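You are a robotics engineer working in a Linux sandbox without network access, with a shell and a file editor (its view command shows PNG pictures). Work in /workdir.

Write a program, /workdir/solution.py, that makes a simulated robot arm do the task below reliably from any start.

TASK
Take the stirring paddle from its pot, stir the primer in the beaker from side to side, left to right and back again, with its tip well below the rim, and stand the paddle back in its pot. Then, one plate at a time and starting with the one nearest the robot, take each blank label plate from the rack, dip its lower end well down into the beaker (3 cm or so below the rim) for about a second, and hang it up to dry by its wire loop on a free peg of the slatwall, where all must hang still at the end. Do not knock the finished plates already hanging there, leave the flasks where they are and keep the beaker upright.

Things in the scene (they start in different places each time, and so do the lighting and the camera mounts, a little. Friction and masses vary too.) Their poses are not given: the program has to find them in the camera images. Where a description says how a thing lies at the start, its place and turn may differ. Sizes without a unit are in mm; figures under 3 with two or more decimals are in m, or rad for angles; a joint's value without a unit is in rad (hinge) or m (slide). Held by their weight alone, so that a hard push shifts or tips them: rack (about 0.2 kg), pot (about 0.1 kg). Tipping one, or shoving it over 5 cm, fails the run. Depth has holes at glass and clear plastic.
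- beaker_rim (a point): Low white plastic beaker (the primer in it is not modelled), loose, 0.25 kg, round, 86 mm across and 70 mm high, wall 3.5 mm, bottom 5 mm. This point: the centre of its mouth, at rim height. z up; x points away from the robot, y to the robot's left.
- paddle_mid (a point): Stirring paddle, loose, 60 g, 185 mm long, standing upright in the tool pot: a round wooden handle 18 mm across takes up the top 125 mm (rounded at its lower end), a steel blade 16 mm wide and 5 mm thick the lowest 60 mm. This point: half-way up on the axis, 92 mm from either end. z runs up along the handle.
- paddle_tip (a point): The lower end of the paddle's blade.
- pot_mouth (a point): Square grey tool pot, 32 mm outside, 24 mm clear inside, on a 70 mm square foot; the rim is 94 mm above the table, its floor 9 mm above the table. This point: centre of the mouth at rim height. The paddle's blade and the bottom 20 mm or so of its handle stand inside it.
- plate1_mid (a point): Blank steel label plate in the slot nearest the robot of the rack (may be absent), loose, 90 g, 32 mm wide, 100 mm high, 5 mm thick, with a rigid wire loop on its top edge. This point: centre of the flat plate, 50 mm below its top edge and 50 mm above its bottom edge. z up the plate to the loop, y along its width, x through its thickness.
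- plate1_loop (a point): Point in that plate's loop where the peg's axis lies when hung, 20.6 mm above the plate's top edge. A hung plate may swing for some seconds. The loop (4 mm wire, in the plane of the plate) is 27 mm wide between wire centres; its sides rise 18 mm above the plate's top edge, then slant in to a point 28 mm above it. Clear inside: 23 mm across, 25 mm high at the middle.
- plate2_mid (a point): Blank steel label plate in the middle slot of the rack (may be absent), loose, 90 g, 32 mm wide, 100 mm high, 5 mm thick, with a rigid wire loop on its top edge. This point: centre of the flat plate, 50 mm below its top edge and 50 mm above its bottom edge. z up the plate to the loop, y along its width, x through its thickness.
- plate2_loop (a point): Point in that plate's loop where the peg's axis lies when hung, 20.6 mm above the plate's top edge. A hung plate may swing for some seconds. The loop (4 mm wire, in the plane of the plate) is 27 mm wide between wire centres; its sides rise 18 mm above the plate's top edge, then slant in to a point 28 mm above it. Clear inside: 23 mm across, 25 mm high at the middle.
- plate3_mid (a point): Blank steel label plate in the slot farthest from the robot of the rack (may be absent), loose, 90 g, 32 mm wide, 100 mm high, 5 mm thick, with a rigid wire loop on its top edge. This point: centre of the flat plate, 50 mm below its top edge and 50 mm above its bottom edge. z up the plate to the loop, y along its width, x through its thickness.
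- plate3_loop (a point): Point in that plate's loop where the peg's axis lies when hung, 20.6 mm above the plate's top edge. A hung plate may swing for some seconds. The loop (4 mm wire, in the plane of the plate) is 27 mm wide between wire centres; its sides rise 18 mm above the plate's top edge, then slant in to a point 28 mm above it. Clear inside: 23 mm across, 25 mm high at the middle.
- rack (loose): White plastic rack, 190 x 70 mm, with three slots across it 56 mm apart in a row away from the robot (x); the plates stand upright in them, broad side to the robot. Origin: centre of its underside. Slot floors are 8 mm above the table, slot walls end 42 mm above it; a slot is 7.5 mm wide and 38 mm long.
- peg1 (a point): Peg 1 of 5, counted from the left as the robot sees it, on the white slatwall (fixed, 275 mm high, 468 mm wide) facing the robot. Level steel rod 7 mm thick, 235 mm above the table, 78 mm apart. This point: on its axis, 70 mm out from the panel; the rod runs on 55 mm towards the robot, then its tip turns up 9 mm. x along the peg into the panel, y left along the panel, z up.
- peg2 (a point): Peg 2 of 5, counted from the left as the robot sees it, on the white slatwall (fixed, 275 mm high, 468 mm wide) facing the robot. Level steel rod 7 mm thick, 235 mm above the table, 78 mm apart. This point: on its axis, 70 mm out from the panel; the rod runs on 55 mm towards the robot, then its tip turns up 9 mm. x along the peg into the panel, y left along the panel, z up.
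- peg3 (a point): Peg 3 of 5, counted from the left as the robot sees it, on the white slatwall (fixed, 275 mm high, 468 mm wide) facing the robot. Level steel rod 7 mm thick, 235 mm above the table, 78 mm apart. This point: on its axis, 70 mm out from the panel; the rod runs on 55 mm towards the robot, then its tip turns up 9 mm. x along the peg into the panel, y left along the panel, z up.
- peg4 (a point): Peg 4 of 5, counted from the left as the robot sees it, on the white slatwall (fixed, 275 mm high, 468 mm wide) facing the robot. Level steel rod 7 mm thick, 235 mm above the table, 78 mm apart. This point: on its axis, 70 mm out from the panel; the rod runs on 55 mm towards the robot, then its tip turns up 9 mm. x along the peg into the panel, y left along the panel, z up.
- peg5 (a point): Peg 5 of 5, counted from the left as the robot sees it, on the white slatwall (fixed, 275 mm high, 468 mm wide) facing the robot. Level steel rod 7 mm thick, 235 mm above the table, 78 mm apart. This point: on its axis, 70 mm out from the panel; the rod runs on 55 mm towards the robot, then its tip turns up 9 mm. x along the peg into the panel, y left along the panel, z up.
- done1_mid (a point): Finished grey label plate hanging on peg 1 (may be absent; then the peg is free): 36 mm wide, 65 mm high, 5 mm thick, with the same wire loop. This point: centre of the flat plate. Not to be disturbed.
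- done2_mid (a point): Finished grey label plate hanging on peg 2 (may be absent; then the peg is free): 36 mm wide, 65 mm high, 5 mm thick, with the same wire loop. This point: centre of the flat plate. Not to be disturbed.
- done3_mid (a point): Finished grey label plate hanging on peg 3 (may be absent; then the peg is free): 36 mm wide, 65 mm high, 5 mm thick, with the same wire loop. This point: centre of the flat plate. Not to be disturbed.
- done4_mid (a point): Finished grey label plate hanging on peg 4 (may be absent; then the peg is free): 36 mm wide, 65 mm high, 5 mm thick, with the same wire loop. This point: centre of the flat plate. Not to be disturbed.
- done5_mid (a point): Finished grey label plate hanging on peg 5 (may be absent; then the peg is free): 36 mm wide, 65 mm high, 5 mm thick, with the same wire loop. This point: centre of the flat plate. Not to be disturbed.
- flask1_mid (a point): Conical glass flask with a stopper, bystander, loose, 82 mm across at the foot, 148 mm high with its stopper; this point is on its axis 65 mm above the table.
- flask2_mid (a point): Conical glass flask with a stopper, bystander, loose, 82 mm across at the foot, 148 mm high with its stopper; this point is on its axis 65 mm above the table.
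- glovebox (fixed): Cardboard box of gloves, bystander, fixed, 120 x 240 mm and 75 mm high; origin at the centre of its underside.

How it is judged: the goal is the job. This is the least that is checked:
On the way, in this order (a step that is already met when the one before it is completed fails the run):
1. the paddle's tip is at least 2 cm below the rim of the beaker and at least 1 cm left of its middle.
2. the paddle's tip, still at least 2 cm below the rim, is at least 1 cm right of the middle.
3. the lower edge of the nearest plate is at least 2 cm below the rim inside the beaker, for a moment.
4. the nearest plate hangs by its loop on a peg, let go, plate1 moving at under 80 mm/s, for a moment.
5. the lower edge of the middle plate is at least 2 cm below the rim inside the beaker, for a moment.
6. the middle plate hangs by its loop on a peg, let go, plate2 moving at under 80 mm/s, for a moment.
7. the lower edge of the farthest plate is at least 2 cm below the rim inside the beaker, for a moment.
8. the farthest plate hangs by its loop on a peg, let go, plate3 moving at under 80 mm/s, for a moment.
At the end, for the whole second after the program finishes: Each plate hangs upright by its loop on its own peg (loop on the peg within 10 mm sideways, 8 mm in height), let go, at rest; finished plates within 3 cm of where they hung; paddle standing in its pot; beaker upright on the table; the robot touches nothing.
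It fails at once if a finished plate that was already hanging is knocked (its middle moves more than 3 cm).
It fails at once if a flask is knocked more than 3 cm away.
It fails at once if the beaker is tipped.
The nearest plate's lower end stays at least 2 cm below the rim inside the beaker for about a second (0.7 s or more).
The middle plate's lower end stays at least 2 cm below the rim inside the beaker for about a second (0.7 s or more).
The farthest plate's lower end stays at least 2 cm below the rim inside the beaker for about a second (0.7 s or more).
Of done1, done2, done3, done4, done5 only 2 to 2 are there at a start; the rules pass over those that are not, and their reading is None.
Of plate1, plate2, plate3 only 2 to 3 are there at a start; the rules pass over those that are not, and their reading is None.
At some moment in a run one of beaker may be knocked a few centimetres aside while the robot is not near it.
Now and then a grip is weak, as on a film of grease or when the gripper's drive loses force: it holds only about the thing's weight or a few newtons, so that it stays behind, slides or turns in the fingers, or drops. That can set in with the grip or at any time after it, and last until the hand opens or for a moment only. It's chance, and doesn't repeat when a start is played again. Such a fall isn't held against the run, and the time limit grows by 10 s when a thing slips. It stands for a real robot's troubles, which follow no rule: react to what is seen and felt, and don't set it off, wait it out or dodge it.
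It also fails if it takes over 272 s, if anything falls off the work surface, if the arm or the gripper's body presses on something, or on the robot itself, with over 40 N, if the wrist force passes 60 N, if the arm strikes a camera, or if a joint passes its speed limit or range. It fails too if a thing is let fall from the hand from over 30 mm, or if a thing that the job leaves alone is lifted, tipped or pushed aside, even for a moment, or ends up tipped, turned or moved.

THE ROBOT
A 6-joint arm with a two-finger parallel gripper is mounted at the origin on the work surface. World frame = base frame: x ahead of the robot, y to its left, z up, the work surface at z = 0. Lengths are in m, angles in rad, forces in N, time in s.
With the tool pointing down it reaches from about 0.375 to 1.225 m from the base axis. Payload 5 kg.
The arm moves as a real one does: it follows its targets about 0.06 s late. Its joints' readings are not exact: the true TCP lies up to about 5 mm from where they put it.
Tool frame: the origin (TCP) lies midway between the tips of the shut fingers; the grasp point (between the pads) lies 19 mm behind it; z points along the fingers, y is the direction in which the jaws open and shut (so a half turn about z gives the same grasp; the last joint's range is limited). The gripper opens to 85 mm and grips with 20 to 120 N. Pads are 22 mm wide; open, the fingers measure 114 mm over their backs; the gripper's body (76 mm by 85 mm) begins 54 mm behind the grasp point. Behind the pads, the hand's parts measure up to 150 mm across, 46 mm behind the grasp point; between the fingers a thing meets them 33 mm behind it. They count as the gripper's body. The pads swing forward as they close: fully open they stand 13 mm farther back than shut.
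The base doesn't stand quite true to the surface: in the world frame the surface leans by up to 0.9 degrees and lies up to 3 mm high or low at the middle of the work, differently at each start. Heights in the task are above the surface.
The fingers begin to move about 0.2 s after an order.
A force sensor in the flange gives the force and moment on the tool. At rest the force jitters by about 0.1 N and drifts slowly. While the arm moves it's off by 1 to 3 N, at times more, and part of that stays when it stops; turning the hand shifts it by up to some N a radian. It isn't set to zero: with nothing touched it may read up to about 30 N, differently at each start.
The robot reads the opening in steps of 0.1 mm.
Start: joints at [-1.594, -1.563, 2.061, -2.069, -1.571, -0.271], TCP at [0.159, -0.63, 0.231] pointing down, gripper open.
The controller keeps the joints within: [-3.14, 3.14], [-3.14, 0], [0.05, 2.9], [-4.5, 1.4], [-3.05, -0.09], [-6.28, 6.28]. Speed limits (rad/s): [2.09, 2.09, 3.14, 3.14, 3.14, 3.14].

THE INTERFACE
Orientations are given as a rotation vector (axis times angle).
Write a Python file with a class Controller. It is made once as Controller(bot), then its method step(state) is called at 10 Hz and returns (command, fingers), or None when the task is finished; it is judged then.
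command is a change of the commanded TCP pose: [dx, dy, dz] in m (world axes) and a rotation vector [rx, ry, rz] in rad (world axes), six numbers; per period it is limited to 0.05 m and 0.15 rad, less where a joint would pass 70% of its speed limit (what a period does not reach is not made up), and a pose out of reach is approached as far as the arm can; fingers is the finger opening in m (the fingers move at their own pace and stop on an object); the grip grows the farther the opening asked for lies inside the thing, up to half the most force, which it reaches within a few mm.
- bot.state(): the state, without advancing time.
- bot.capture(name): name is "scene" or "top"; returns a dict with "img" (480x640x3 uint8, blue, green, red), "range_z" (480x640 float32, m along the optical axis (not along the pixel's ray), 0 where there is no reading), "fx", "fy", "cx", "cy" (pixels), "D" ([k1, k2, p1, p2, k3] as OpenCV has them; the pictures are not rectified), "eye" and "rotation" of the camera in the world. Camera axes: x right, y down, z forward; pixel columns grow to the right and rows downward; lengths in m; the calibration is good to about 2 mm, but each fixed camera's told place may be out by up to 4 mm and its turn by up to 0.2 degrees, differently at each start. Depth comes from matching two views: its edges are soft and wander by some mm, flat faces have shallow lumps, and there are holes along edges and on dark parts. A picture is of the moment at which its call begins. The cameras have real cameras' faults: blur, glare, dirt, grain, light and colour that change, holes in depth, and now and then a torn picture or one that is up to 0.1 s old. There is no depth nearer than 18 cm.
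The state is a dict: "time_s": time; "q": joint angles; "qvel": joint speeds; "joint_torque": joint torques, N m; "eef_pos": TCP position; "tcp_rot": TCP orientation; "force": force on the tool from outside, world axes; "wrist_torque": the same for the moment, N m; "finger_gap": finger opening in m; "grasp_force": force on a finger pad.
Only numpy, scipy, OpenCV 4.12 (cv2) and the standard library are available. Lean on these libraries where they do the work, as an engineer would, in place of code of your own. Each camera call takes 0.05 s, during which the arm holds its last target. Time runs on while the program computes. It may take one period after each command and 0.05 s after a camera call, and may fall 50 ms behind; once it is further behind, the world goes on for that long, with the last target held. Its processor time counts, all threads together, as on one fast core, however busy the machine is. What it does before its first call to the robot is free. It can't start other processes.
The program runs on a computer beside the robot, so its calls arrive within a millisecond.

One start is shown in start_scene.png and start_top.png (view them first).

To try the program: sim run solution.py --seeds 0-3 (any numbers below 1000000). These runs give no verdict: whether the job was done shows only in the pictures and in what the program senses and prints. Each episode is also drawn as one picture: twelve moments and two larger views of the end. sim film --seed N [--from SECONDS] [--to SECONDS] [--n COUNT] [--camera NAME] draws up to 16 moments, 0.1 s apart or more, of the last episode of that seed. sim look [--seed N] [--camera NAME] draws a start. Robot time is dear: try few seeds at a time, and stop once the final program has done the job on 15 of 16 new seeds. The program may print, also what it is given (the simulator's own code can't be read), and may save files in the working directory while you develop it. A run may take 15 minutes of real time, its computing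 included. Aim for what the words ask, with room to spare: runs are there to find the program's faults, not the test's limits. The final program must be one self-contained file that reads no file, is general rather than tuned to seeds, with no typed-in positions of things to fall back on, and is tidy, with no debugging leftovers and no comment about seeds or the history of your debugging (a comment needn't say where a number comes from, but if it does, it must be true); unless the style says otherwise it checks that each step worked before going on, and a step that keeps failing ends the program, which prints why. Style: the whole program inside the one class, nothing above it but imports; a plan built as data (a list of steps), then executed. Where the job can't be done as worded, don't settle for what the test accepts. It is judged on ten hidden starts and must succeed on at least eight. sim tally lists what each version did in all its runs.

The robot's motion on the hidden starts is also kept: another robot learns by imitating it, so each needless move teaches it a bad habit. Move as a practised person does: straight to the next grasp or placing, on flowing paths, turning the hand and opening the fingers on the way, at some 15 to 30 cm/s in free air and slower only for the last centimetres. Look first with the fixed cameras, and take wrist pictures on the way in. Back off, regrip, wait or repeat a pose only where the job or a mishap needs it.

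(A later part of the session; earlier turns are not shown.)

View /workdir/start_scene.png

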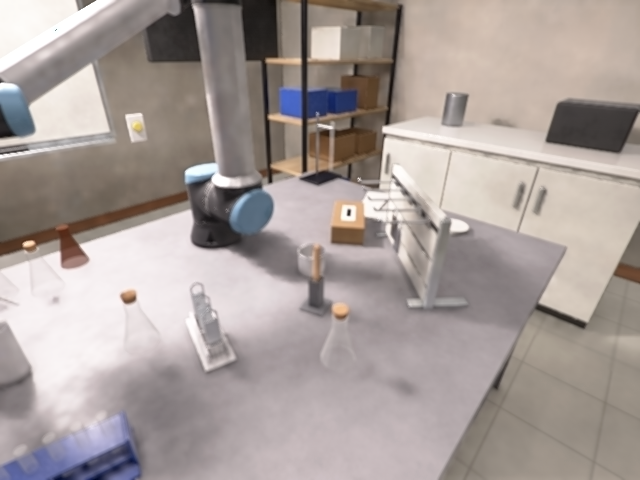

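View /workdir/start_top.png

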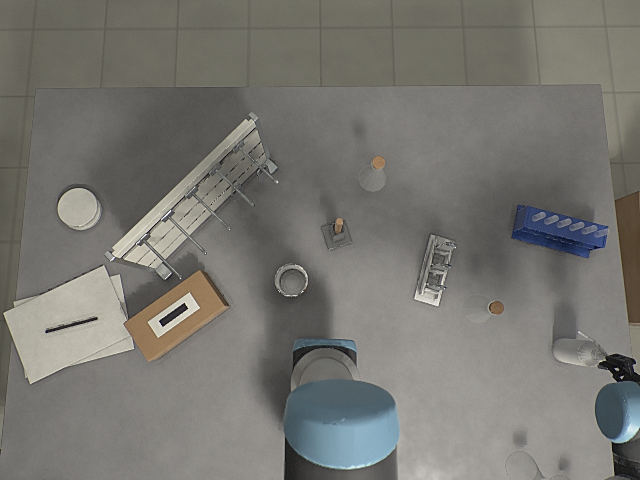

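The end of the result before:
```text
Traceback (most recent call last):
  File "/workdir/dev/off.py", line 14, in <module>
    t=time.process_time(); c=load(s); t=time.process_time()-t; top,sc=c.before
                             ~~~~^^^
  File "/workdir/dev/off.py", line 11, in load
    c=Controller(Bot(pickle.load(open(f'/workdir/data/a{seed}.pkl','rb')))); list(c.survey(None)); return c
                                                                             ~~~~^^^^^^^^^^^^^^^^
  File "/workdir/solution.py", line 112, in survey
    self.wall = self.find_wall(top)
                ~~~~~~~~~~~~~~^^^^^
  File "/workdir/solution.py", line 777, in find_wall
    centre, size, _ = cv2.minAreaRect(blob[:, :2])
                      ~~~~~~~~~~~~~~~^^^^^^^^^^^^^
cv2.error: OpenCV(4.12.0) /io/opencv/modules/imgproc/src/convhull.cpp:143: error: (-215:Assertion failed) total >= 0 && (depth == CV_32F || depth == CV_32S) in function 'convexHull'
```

```bash
cd /workdir; sed -i 's/cv2.minAreaRect(blob\[:, :2\])/cv2.minAreaRect(blob[:, :2].copy())/; s/cv2.fitLine(blob\[:, :2\],/cv2.fitLine(blob[:, :2].copy(),/' solution.py; python3 dev/off.py; wc solution.py
```

```text
0 0.81 [0.686 0.25  0.637] ['1', '3'] {0.0: -0.047, -0.078: -0.05} 2 1 pot [0.701 0.58 ] bk [array([-0.813,  2.643]), array([-0.292, -0.221])] [ 0.245 -0.652  0.161  0.254 -0.645  0.169]
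1 0.9 [0.658 0.256 0.864] ['1', '2', '3'] {0.078: -0.067, -0.078: -0.082} 2 1 pot [ 0.052 -0.245] bk [array([-0.423, -3.007]), array([ 1.198, -4.125])] [ 0.247 -0.644  0.155  0.256 -0.635  0.163]
2 0.86 [0.658 0.208 0.668] ['1', '3'] {0.078: -0.072, 0.0: -0.067} 2 1 pot [2.473 0.949] bk [array([1.284, 0.981]), array([-0.255, -0.251])] [ 0.239 -0.659  0.16   0.259 -0.652  0.179]
3 0.79 [0.648 0.278 0.781] ['2', '3'] {0.156: -0.077, -0.156: -0.082} 2 1 pot [-0.258  0.496] bk [array([1.327, 0.263]), array([1.926, 1.169])] [ 0.239 -0.66   0.16   0.25  -0.657  0.173]
4 0.77 [0.655 0.222 0.67 ] ['1', '2'] {0.156: -0.057, -0.078: -0.045} 2 1 pot [ 0.876 -0.203] bk [array([2.725, 0.829]), array([0.164, 0.052])] [ 0.239 -0.649  0.159  0.249 -0.644  0.166]
5 0.6 [0.689 0.182 0.713] ['2', '3'] {0.078: -0.082, -0.078: -0.067} 2 1 pot [0.653 0.271] bk [array([-3.631,  0.204]), array([-1.345, -1.181])] [ 0.238 -0.661  0.164  0.25  -0.652  0.172]
6 0.57 [0.677 0.253 0.756] ['2', '3'] {0.156: -0.042, -0.156: -0.062} 2 1 pot [-0.05  -0.789] bk [array([ 0.185, -0.402]), array([-0.29 , -0.324])] [ 0.241 -0.656  0.163  0.252 -0.646  0.172]
7 0.57 [0.68  0.217 0.696] ['1', '2', '3'] {0.156: -0.072, -0.156: -0.077} 2 1 pot [1.984 0.308] bk [array([0.051, 0.959]), array([-1.71 , -1.262])] [ 0.238 -0.658  0.163  0.249 -0.654  0.175]
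8 0.6 [0.657 0.166 0.801] ['1', '3'] {0.156: -0.052, 0.078: -0.082} 2 1 pot [ 5.148 -2.34 ] bk [array([ 3.418, -0.283]), array([1.412, 1.243])] [ 0.24  -0.657  0.158  0.249 -0.65   0.171]
9 0.56 [0.626 0.299 0.825] ['1', '2', '3'] {-0.078: -0.072, -0.156: -0.072} 2 1 pot [-0.117  0.547] bk [array([-3.803,  0.69 ]), array([-4.619, -3.995])] [ 0.243 -0.653  0.161  0.255 -0.646  0.168]
10 0.54 [0.687 0.158 0.681] ['2', '3'] {0.0: -0.065, -0.156: -0.077} 2 1 pot [0.308 0.476] bk [array([ 0.387, -0.259]), array([3.303, 2.681])] [ 0.404 -0.452  0.151  0.414 -0.439  0.167]
 1082  6596 58709 solution.py
Traceback (most recent call last):
  File "/workdir/dev/off.py", line 14, in <module>
    t=time.process_time(); c=load(s); t=time.process_time()-t; top,sc=c.before
                             ~~~~^^^
  File "/workdir/dev/off.py", line 11, in load
    c=Controller(Bot(pickle.load(open(f'/workdir/data/a{seed}.pkl','rb')))); list(c.survey(None)); return c
                                                                             ~~~~^^^^^^^^^^^^^^^^
  File "/workdir/solution.py", line 112, in survey
    self.wall = self.find_wall(top)
                ~~~~~~~~~~~~~~^^^^^
  File "/workdir/solution.py", line 781, in find_wall
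    raise self.Mishap("no slatwall in sight")
solution.Controller.Mishap: no slatwall in sight
```

```bash
cd /workdir; python3 - <<'E'
s=open('solution.py').read()
s=s.replace('''        rods = [self.outline([(-0.115''','''        back_edge = self.outline([(0.021, -0.21, 0.275), (0.021, 0.21, 0.275)], False)
        guess = self.fit_edges(top, self.shade(top), back_edge, guess @ self.frame(face, 0), (0.003, 0, 0.02))
        rods = [self.outline([(-0.115''').replace("guess @ self.frame(face, 0), (0, 0.014, 0.012))","guess, (0, 0.014, 0))")
open('solution.py','w').write(s)
E
cat > dev/t7.py <<'E'
from off import *
c=Controller(Bot(pickle.load(open(f'/workdir/data/a11.pkl','rb'))))
V=[c.look('top',5),c.look('scene',5)]; c.level(V)
for b in c.blobs(c.slab(V[:1],.255,.295)): print(len(b),cv2.minAreaRect(b[:,:2].copy()))
P=c.cloud(V[0]); h=cv2.applyColorMap(np.clip(np.nan_to_num(P[...,2]+.02)/.32*255,0,255).astype('u1'),cv2.COLORMAP_TURBO); h[np.isnan(P[...,2])]=0
cv2.imwrite('/workdir/pics/A.png',cv2.resize(h[60:320,60:400],None,fx=3,fy=3))
E
python3 dev/t7.py
```

View /workdir/pics/A.png

```text
1373 ((0.6256715655326843, 0.3390005826950073), (0.03120262548327446, 0.3875568211078644), 36.292633056640625)
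557 ((0.23996374011039734, -0.0067189596593379974), (0.11103305220603943, 0.039696887135505676), 89.88573455810547)
94 ((0.7747863531112671, 0.1473003476858139), (0.02121218852698803, 0.04913896694779396), 33.326568603515625)
```

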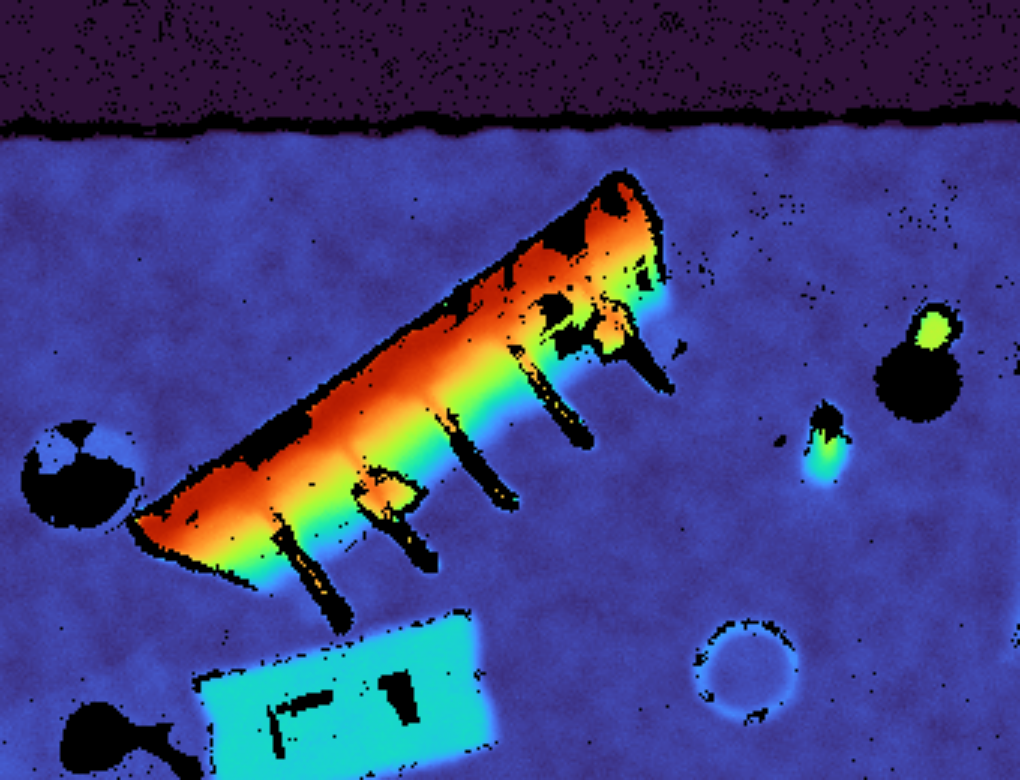

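```bash
cd /workdir; cat > dev/ed.py <<'E'
import re
P='/workdir/solution.py'
def rep(a,b,n=1):
    s=open(P).read(); assert s.count(a)>=1,('missing',a); assert n==0 or s.count(a)==n,('count',s.count(a),a); open(P,'w').write(s.replace(a,b))
def meth(name,new):
    s=open(P).read()
    m=re.search(r'(?ms)^(    @staticmethod\n)?    def %s\(.*?(?=^    (def |@|# ---)|\Z)'%name,s); assert m,name
    open(P,'w').write(s[:m.start()]+(new.strip('\n')+'\n\n' if new.strip() else '')+s[m.end():])
E
cat > /tmp/e.py <<'E'
import sys; sys.path.insert(0,'/workdir/dev')
from ed import *
rep("self.find_wall(top)","self.find_wall(views)")
rep("def find_wall(self, top):","def find_wall(self, views):")
rep("""        for blob in self.blobs(self.slab([top], 0.255, 0.295)):""","""        top = views[0]
        for blob in self.blobs(self.slab(views, 0.255, 0.295), 0.03):""")
rep("""        along = cv2.fitLine(blob[:, :2].copy(), cv2.DIST_HUBER, 0, 1e-4, 1e-4).ravel()[:2]
        normal = np.array([along[1], -along[0]])
        normal *= np.sign(normal @ centre)
        guess = self.frame(*centre, 0, np.arctan2(normal[1], normal[0]))
        local = self.apply(np.linalg.inv(guess), self.slab([top], 0.06, 0.2))
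        face = np.median(local[(np.abs(local[:, 0] + 0.01) < 0.03) & (np.abs(local[:, 1]) < 0.2), 0])
""","""        along = cv2.fitLine(blob[:, :2].copy(), cv2.DIST_L2, 0, 1e-4, 1e-4).ravel()[:2]
        normal = np.array([along[1], -along[0]])
        normal *= np.sign(normal @ centre)
        guess = self.frame(*centre, 0, np.arctan2(normal[1], normal[0]))
        x, y, _ = self.apply(np.linalg.inv(guess), self.slab([top], 0.06, 0.2)).T
        face = (np.abs(x + 0.008) < 0.022) & (np.abs(y) < 0.2)
        dx, dy, x, y = cv2.fitLine(np.c_[x, y][face].astype(np.float32), cv2.DIST_L1, 0, 1e-4, 1e-4).ravel()
        guess = guess @ self.frame(x - y * dx / dy, 0, 0, -np.arctan(dx / dy))
""")
rep("guess @ self.frame(face, 0), (0.003, 0, 0.02))","guess, (0.003, 0, 0.015))")
rep("guess, (0, 0.014, 0))","guess, (0, 0.024, 0))")
meth('stand','''
    def stand(self, paddle):
        if self.held is None and self.in_pot(paddle):
            return
        yield from self.take(paddle)
        rim, floor = self.POT_RIM, self.POT_FLOOR
        place = self.choose_upright(paddle, self.pot, (floor, rim + 0.04), [self.pose])

        def descent(heights, speeds):
            poses = [self.raised(place, z) @ np.linalg.inv(paddle.grip) for z in heights]
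            return [(poses[k:k + 2], speed) for k, speed in enumerate(speeds)]

        careful = paddle.unsure
        try:
            way_in = (descent((rim + 0.045, rim + 0.035), (0.1,)) if careful else
                      descent((rim + 0.02, rim + 0.005, rim - 0.005, 0.04, floor + 0.003), (0.1, self.SLOW, self.NEAR, 0.07)))
            for leg, _ in self.travel(-self.UP, way_in):
                if paddle.unsure and not careful and leg != "in":
                    raise self.Mishap("the paddle may have shifted in the fingers")
                yield
            if careful:
                for _ in range(2):
                    yield from self.sight_paddle()
                    way_in = descent((rim + 0.02, rim - 0.008, 0.045, floor + 0.008), (0.022, 0.07, self.SLOW))
                    self.way_out = way_in[0][0][0]
                    yield from self.move(self.way_out, 0.07)
                for _ in self.follow([("in", *leg) for leg in way_in]):
                    yield
            if not (yield from self.probe(0.02)) and not self.grip_is_weak():
                raise self.Mishap("the pot's floor was not felt")
        except self.Mishap:
            paddle.unsure = True
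            raise
        yield from self.let_go(self.raised(self.pot, floor))
        if self.is_at([self.look("scene")], paddle, paddle.pose, 0.006) < -0.3:
            paddle.pose = None
            raise self.Mishap("the paddle does not stand in the pot")
''')
meth('new_points','''
    def new_points(self, views, spot, wooden=False):
        """Groups of points near a spot that were not there at the start and belong to nothing known."""
        found = []
        for view, before in zip(views, self.before):
            points, old = self.cloud(view), self.cloud(before)[..., 2]
            height, rise = (cv2.blur(np.nan_to_num(image), (3, 3)) for image in (points[..., 2], points[..., 2] - old))
            new = (height > 0.003) & ((np.abs(rise) > 0.003) | np.isnan(old))
            if wooden:
                new = (self.woodiness(view) > 0.1) & ((np.abs(rise) > 0.008) | (self.woodiness(before) < 0.06))
            new &= self.in_area(points, -0.005, 0.21)
            found.append(points[cv2.morphologyEx(new.astype(np.uint8), cv2.MORPH_OPEN, np.ones((3, 3))) > 0])
        points = np.vstack(found)
        points = points[np.linalg.norm(points[:, :2] - spot[:2], axis=1) < 0.3]
        if not wooden:
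            off_floor = (np.linalg.norm(points[:, :2] - self.beaker[:2, 3], axis=1) > 0.05) | (points[:, 2] > 0.018)
            points = points[off_floor & (self.distances(points, self.solids()).min(1) > 0.005)]
        return self.blobs(points, 0.006)

    def new_contrast(self, views):
        """A function that rates poses of a model by the edges that have appeared since the start."""
        slopes = [(self.slopes(self.shade(view)), self.slopes(self.shade(view) - self.shade(before)))
                  for view, before in zip(views, self.before)]

        def rate(pieces, poses):
            return np.mean([np.sqrt(np.minimum(*(self.contrast(view, s, pieces, poses) for s in pair)) + 0.005).mean(1)
                            for view, pair in zip(views, slopes)], 0, )
        return rate
''')
meth('find_plate','''
    def find_plate(self, views, spot):
        """Pose of a fallen plate: the one that best explains the new points and the new edges."""
        blobs = [blob for blob in self.new_points(views, spot) if len(blob) > 40][:3]
        rate_edges = self.new_contrast(views)
        sides = self.outline([(0, y, z) for y, z in ((-0.016, -0.05), (0.016, -0.05), (0.016, 0.05), (-0.016, 0.05))])
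        loop = self.outline([(0, y, z) for y, z in ((0.0155, 0.052), (0.0155, 0.069), (0, 0.0805),
                                                    (-0.0155, 0.069), (-0.0155, 0.052))], False)
        face = self.grid([0], [-0.009, 0, 0.009], np.linspace(-0.043, 0.043, 9))
        corners = self.grid([0], [-0.016, 0.016], [-0.05, 0.068])

        def poses_of(params):
            poses = np.tile(np.eye(4), (params.shape[1], 1, 1))
            poses[:, :3, :3], poses[:, :3, 3] = Rotation.from_euler("ZYZ", params[3:].T).as_matrix(), params[:3].T
            return poses

        def misfit(params, points, weight):
            poses = poses_of(params.reshape(6, -1))
            placed = lambda model: model @ poses[:, :3, :3].swapaxes(1, 2) + poses[:, None, :3, 3]
            solids = [(None, pose, (0.002, 0.016, 0.05), 0) for pose in poses]
            explained = weight * np.exp(-(self.distances(points, solids) / 0.005) ** 2).mean(0)
            past = np.mean([np.nan_to_num(np.clip(self.behind(view, placed(face)) / 0.015 - 0.3, 0, 1)).mean(1)
                            for view in views], 0)
            sunk = np.maximum(0.002 - placed(corners)[..., 2].min(1), 0)
            return past + 100 * sunk - explained - 3 * rate_edges(np.vstack([sides, loop]), poses)

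        fits = []
        for blob in blobs:
            centre = np.median(blob, 0)
            points = np.vstack([b for b in blobs if np.linalg.norm(np.median(b, 0) - centre) < 0.06])
            weight, points = min(len(points) / 400, 1), points[::1 + len(points) // 120]
            around = [(c - 0.045, c + 0.045) for c in centre[:2]]
            level = 0.0775 if abs(centre[2] - 0.078) < 0.01 else 0.0025
            flat = around + [(level, level), (-4, 4), (np.pi / 2, np.pi / 2), (0, 0)]
            leaning = around + [(max(centre[2] - 0.04, 0.004), centre[2] + 0.02), (-4, 4), (0, 2.2), (-1.7, 1.7)]
            for bounds, bonus in ((flat, 0.1), (leaning, 0)) if np.percentile(points[:, 2], 90) > 0.012 else ((flat, 0.1),):
                fit = optimize.differential_evolution(misfit, bounds, (points, weight), popsize=15, maxiter=70, tol=0.002,
                                                      polish=False, vectorized=True, updating="deferred", rng=0)
                fits.append((fit.fun - bonus, len(fits), poses_of(fit.x[:, None])[0]))
        self.fits = fits
        if not fits or min(fits)[0] > -0.9:
            return None
        pose = min(fits)[2]
        ends = np.array([pose, pose @ self.pitch(np.pi)])
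        loops = rate_edges(loop, ends) * (1 + ends[:, 2, 2])
        return ends[np.argmax(loops)] @ self.frame(0, 0, -0.05)
''')
meth('find_paddle','''
    def find_paddle(self, views, spot):
        """Pose of a fallen paddle: the line of its wooden handle, with the blade at one end."""
        blobs = self.new_points(views, spot, True)
        if self.is_at(views, self.paddle, self.raised(self.pot, self.POT_FLOOR), 0.008) > 0.5:
            blobs = self.find_wood(views, 0.11, 0.2)
            blobs.sort(key=lambda blob: np.linalg.norm(np.median(blob[:, :2], 0) - self.pot[:2, 3]))
        if not blobs or len(blobs[0]) < 40:
            return None
        points = np.vstack([blob for blob in blobs if np.linalg.norm(blob.mean(0) - blobs[0].mean(0)) < 0.07])
        line = cv2.fitLine(points, cv2.DIST_L1, 0, 1e-4, 1e-4).ravel()
        axis, middle = line[:3], line[3:]
        guess = np.r_[middle, np.arctan2(axis[1], axis[0]), np.arccos(axis[2])]
        wood = [cv2.GaussianBlur(np.clip(self.woodiness(view) / 0.2, 0, 1), (0, 0), 1.2) for view in views]
        stations = np.linspace(-0.058, 0.058, 24)
        signs = np.r_[np.ones(24), -np.ones(4)]
        stations = np.r_[stations, -0.072, -0.068, 0.068, 0.072]

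        def pose_of(params):
            return self.frame(*params[:4]) @ self.pitch(params[4])

        def misfit(params):
            yaw, lean = params.reshape(5, -1)[3:]
            axes = np.c_[np.cos(yaw) * np.sin(lean), np.sin(yaw) * np.sin(lean), np.cos(lean)]
            along = params.reshape(5, -1)[:3].T[:, None] + stations[:, None] * axes[:, None]
            cost = 100 * np.maximum(0.009 - along[:, :24, 2].min(1), 0)
            for view, image in zip(views, wood):
                u, v, _ = self.project(view, along)
                gaps = np.nan_to_num(self.behind(view, along[:, :24]) + 0.006)
                cost += 0.3 * np.clip(gaps / 0.02, 0, 1).mean(1) - (ndimage.map_coordinates(image, [v, u], order=1) * signs).mean(1)
            return cost

        reach = np.array([0.04, 0.04, 0.04, 0.3 / max(np.sin(guess[4]), 0.1), 0.35])
        fit = optimize.differential_evolution(misfit, np.c_[guess - reach, guess + reach], popsize=20, maxiter=120,
                                              tol=0.001, polish=False, vectorized=True, updating="deferred", rng=0)
        self.fits = fit.fun, fit.x
        pose = pose_of(fit.x)
        ends = np.array([pose, pose @ self.pitch(np.pi)]) @ self.frame(0, 0, -0.1225)
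        blade = self.outline([(0, 0.007, 0.058), (0, 0.007, 0), (0, -0.007, 0), (0, -0.007, 0.058)], False)
        blades = self.new_contrast(views)(blade, ends) * (1 + ends[:, 2, 2]) * (ends[:, 2, 3] > -0.01)
        return ends[np.argmax(blades)]
''')
rep("for view, pair in zip(views, slopes)], 0, )","for view, pair in zip(views, slopes)], 0)")
E
python3 /tmp/e.py; python3 dev/off.py | cut -c1-200
cat > dev/t8.py <<'E'
from off import *; import rec
class PB:
    def __init__(s,d): s.b=rec.Bot(d); s.set(0,10)
    def set(s,i,n):
        cs=[]
        for k in range(i,i+n):
            try: cs.append(s.b.get(k))
            except FileNotFoundError: break
        s.st=cs[0][1]; s.d={m:[c[2] for c in cs if c[0]==m] for m in('top','scene')}; s.i={'top':0,'scene':0}
    def capture(s,n): s.i[n]+=1; return s.d[n][(s.i[n]-1)%len(s.d[n])]
    def state(s): return s.st
def draw(c,V,pose,kind,spot,blobs):
    row=[]
    for v in V:
        u,vv,_=c.project(v,np.r_[spot[:2],.03] if pose is None else c.apply(pose,(0,0,.07))); x0,y0=max(int(u)-55,0),max(int(vv)-55,0)
        im=cv2.resize(np.clip(v['img'][y0:y0+110,x0:x0+110],0,255).astype('u1'),(385,385),interpolation=cv2.INTER_CUBIC); row.append(im.copy())
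        px=lambda P:((np.c_[c.project(v,P)[:2]]-(x0,y0)+.5)*3.5).astype('i4')
        for b in blobs[:3]:
            for p in px(b): cv2.circle(im,tuple(map(int,p)),0,(0,255,0))
        if pose is not None:
            M=[(0,-.016,.1),(0,-.016,0),(0,.016,0),(0,.016,.1),(0,-.016,.1),(0,-.0135,.118),(0,0,.128),(0,.0135,.118),(0,.016,.1)] if kind=='plate' else [(0,0,0),(0,0,.06),(0,.009,.06),(0,.009,.185),(0,-.009,.185),(0,-.009,.06),(0,0,.06)]
            cv2.polylines(im,[px(c.apply(pose,M))],False,(0,0,255))
        row.append(im)
    return np.hstack(row)
if __name__=='__main__':
  rows=[]
  for d in sys.argv[1:]:
    L,N=rec.read(d); b=PB(d); b.set(0,8 if d[0]=='d' else 10); c=Controller(b); list(c.survey(None))
    for tag,i,t,a in N:
        if tag!='fallen': continue
        b.set(i,16); V=[c.look('top',8),c.look('scene',8)]; c.track_beaker(V)
        if len(a)>2:
            for th,p,g in zip([c.paddle]+c.plates,a[2],a[4]): th.pose=p; th.peg=g
            c.hanging=a[3]
        t=time.process_time(); pose=(c.find_plate if a[0]=='plate' else c.find_paddle)(V,a[1]); bl=c.new_points(V,a[1],a[0]!='plate')
        print(d,a[0],round(time.process_time()-t,1),[len(k) for k in bl[:5]],[round(f[0],2) for f in c.fits] if a[0]=='plate' else c.fits, None if pose is None else (pose[:3,3],pose[:3,2],pose[2,1].round(2)))
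        rows.append(draw(c,V,pose,a[0],a[1],bl))
  for k in range(0,len(rows),5): cv2.imwrite('/workdir/pics/F%d.png'%(k//5),np.vstack(rows[k:k+5]))
E
python3 dev/t8.py d5
```

View /workdir/pics/F0.png

```text
0 0.6 [0.685 0.249 0.644] ['1', '3'] {0.0: -0.045, -0.078: -0.047} 2 1 pot [0.701 0.58 ] bk [array([-0.813,  2.643]), array([-0.292, -0.221])] [ 0.245 -0.652  0.161  0.254 -0.645  0.169]
1 0.57 [0.656 0.254 0.87 ] ['1', '2', '3'] {0.078: -0.062, -0.078: -0.08} 2 1 pot [ 0.052 -0.245] bk [array([-0.423, -3.007]), array([ 1.198, -4.125])] [ 0.247 -0.644  0.155  0.256 -0.635  0.163]
2 0.62 [0.658 0.207 0.663] ['1', '3'] {0.078: -0.072, 0.0: -0.067} 2 1 pot [2.473 0.949] bk [array([1.284, 0.981]), array([-0.255, -0.251])] [ 0.239 -0.659  0.16   0.259 -0.652  0.179]
3 0.62 [0.647 0.277 0.781] ['2', '3'] {0.156: -0.077, -0.156: -0.082} 2 1 pot [-0.258  0.496] bk [array([1.327, 0.263]), array([1.926, 1.169])] [ 0.239 -0.66   0.16   0.25  -0.657  0.173]
4 0.73 [0.656 0.221 0.657] ['1', '2'] {0.156: -0.057, -0.078: -0.045} 2 1 pot [ 0.876 -0.203] bk [array([2.725, 0.829]), array([0.164, 0.052])] [ 0.239 -0.649  0.159  0.249 -0.644  0.166]
5 0.93 [0.69  0.181 0.705] ['2', '3'] {0.078: -0.085, -0.078: -0.067} 2 1 pot [0.653 0.271] bk [array([-3.631,  0.204]), array([-1.345, -1.181])] [ 0.238 -0.661  0.164  0.25  -0.652  0.172]
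6 1.12 [0.677 0.251 0.735] ['2', '3'] {0.156: -0.042, -0.156: -0.057} 2 1 pot [-0.05  -0.789] bk [array([ 0.185, -0.402]), array([-0.29 , -0.324])] [ 0.241 -0.656  0.163  0.252 -0.646  0.172]
7 1.01 [0.679 0.216 0.696] ['1', '2', '3'] {0.156: -0.07, -0.156: -0.075} 2 1 pot [1.984 0.308] bk [array([0.051, 0.959]), array([-1.71 , -1.262])] [ 0.238 -0.658  0.163  0.249 -0.654  0.175]
8 0.77 [0.655 0.167 0.827] ['1', '3'] {0.156: -0.047, 0.078: -0.08} 2 1 pot [ 5.148 -2.34 ] bk [array([ 3.418, -0.283]), array([1.412, 1.243])] [ 0.24  -0.657  0.158  0.249 -0.65   0.171]
9 0.51 [0.626 0.299 0.825] ['1', '2', '3'] {-0.078: -0.072, -0.156: -0.072} 2 1 pot [-0.117  0.547] bk [array([-3.803,  0.69 ]), array([-4.619, -3.995])] [ 0.243 -0.653  0.161  0.255 -0.646  0.168]
10 0.48 [0.684 0.161 0.673] ['2', '3'] {0.0: -0.062, -0.156: -0.077} 2 1 pot [0.308 0.476] bk [array([ 0.387, -0.259]), array([3.303, 2.681])] [ 0.404 -0.452  0.151  0.414 -0.439  0.167]
11 0.44 [0.64  0.301 0.648] ['1', '2', '3'] {0.078: -0.047, -0.156: -0.047} 2 1 pot [ 0.562 -1.298] bk [array([1.077, 1.685]), array([-1.182, -0.809])] [ 0.244 -0.652  0.156  0.247 -0.648  0.16 ]
12 0.46 [0.672 0.183 0.679] ['1', '2', '3'] {0.156: -0.072, -0.156: -0.057} 2 1 pot [ 0.61  -0.663] bk [array([-4.676,  0.97 ]), array([-2.857, -2.587])] [ 0.239 -0.656  0.158  0.25  -0.649  0.169]
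13 0.48 [0.689 0.286 0.703] ['1', '2', '3'] {0.078: -0.045, -0.078: -0.062} 2 1 pot [ 0.764 -0.206] bk [array([ 0.914, -0.569]), array([-0.497, -0.449])] [ 0.241 -0.654  0.159  0.251 -0.65   0.167]
14 0.5 [0.689 0.145 0.848] ['1', '2', '3'] {0.156: -0.06, 0.0: -0.057} 2 1 pot [ 0.692 -1.156] bk [array([ 0.086, -0.608]), array([1.841, 1.921])] [ 0.242 -0.649  0.163  0.252 -0.641  0.172]
15 0.6 [0.641 0.245 0.653] ['1', '2', '3'] {0.078: -0.065, 0.0: -0.065} 2 1 pot [ 0.169 -1.014] bk [array([-1.314, -1.123]), array([-1.841, -1.871])] [ 0.238 -0.659  0.158  0.247 -0.656  0.24 ]
d5 plate 3.0 [553, 241, 218, 35, 35] [np.float64(-2.22), np.float64(-0.97), np.float64(-1.43), np.float64(-0.85), np.float64(-1.65)] (array([0.503, 0.079, 0.002]), array([ 0.777, -0.629,  0.   ]), np.float64(0.0))
d5 plate 1.6 [518, 395, 309, 148, 115] [np.float64(-2.25), np.float64(-1.81), np.float64(-1.11), np.float64(-0.95)] (array([0.503, 0.079, 0.002]), array([ 0.776, -0.63 ,  0.   ]), np.float64(0.0))
d5 paddle 0.2 [379] (np.float64(-1.1428293640915304), array([ 0.33 ,  0.004,  0.009, -0.743,  1.573])) (array([ 0.42 , -0.079,  0.009]), array([-0.737,  0.676,  0.002]), np.float64(0.0))
```

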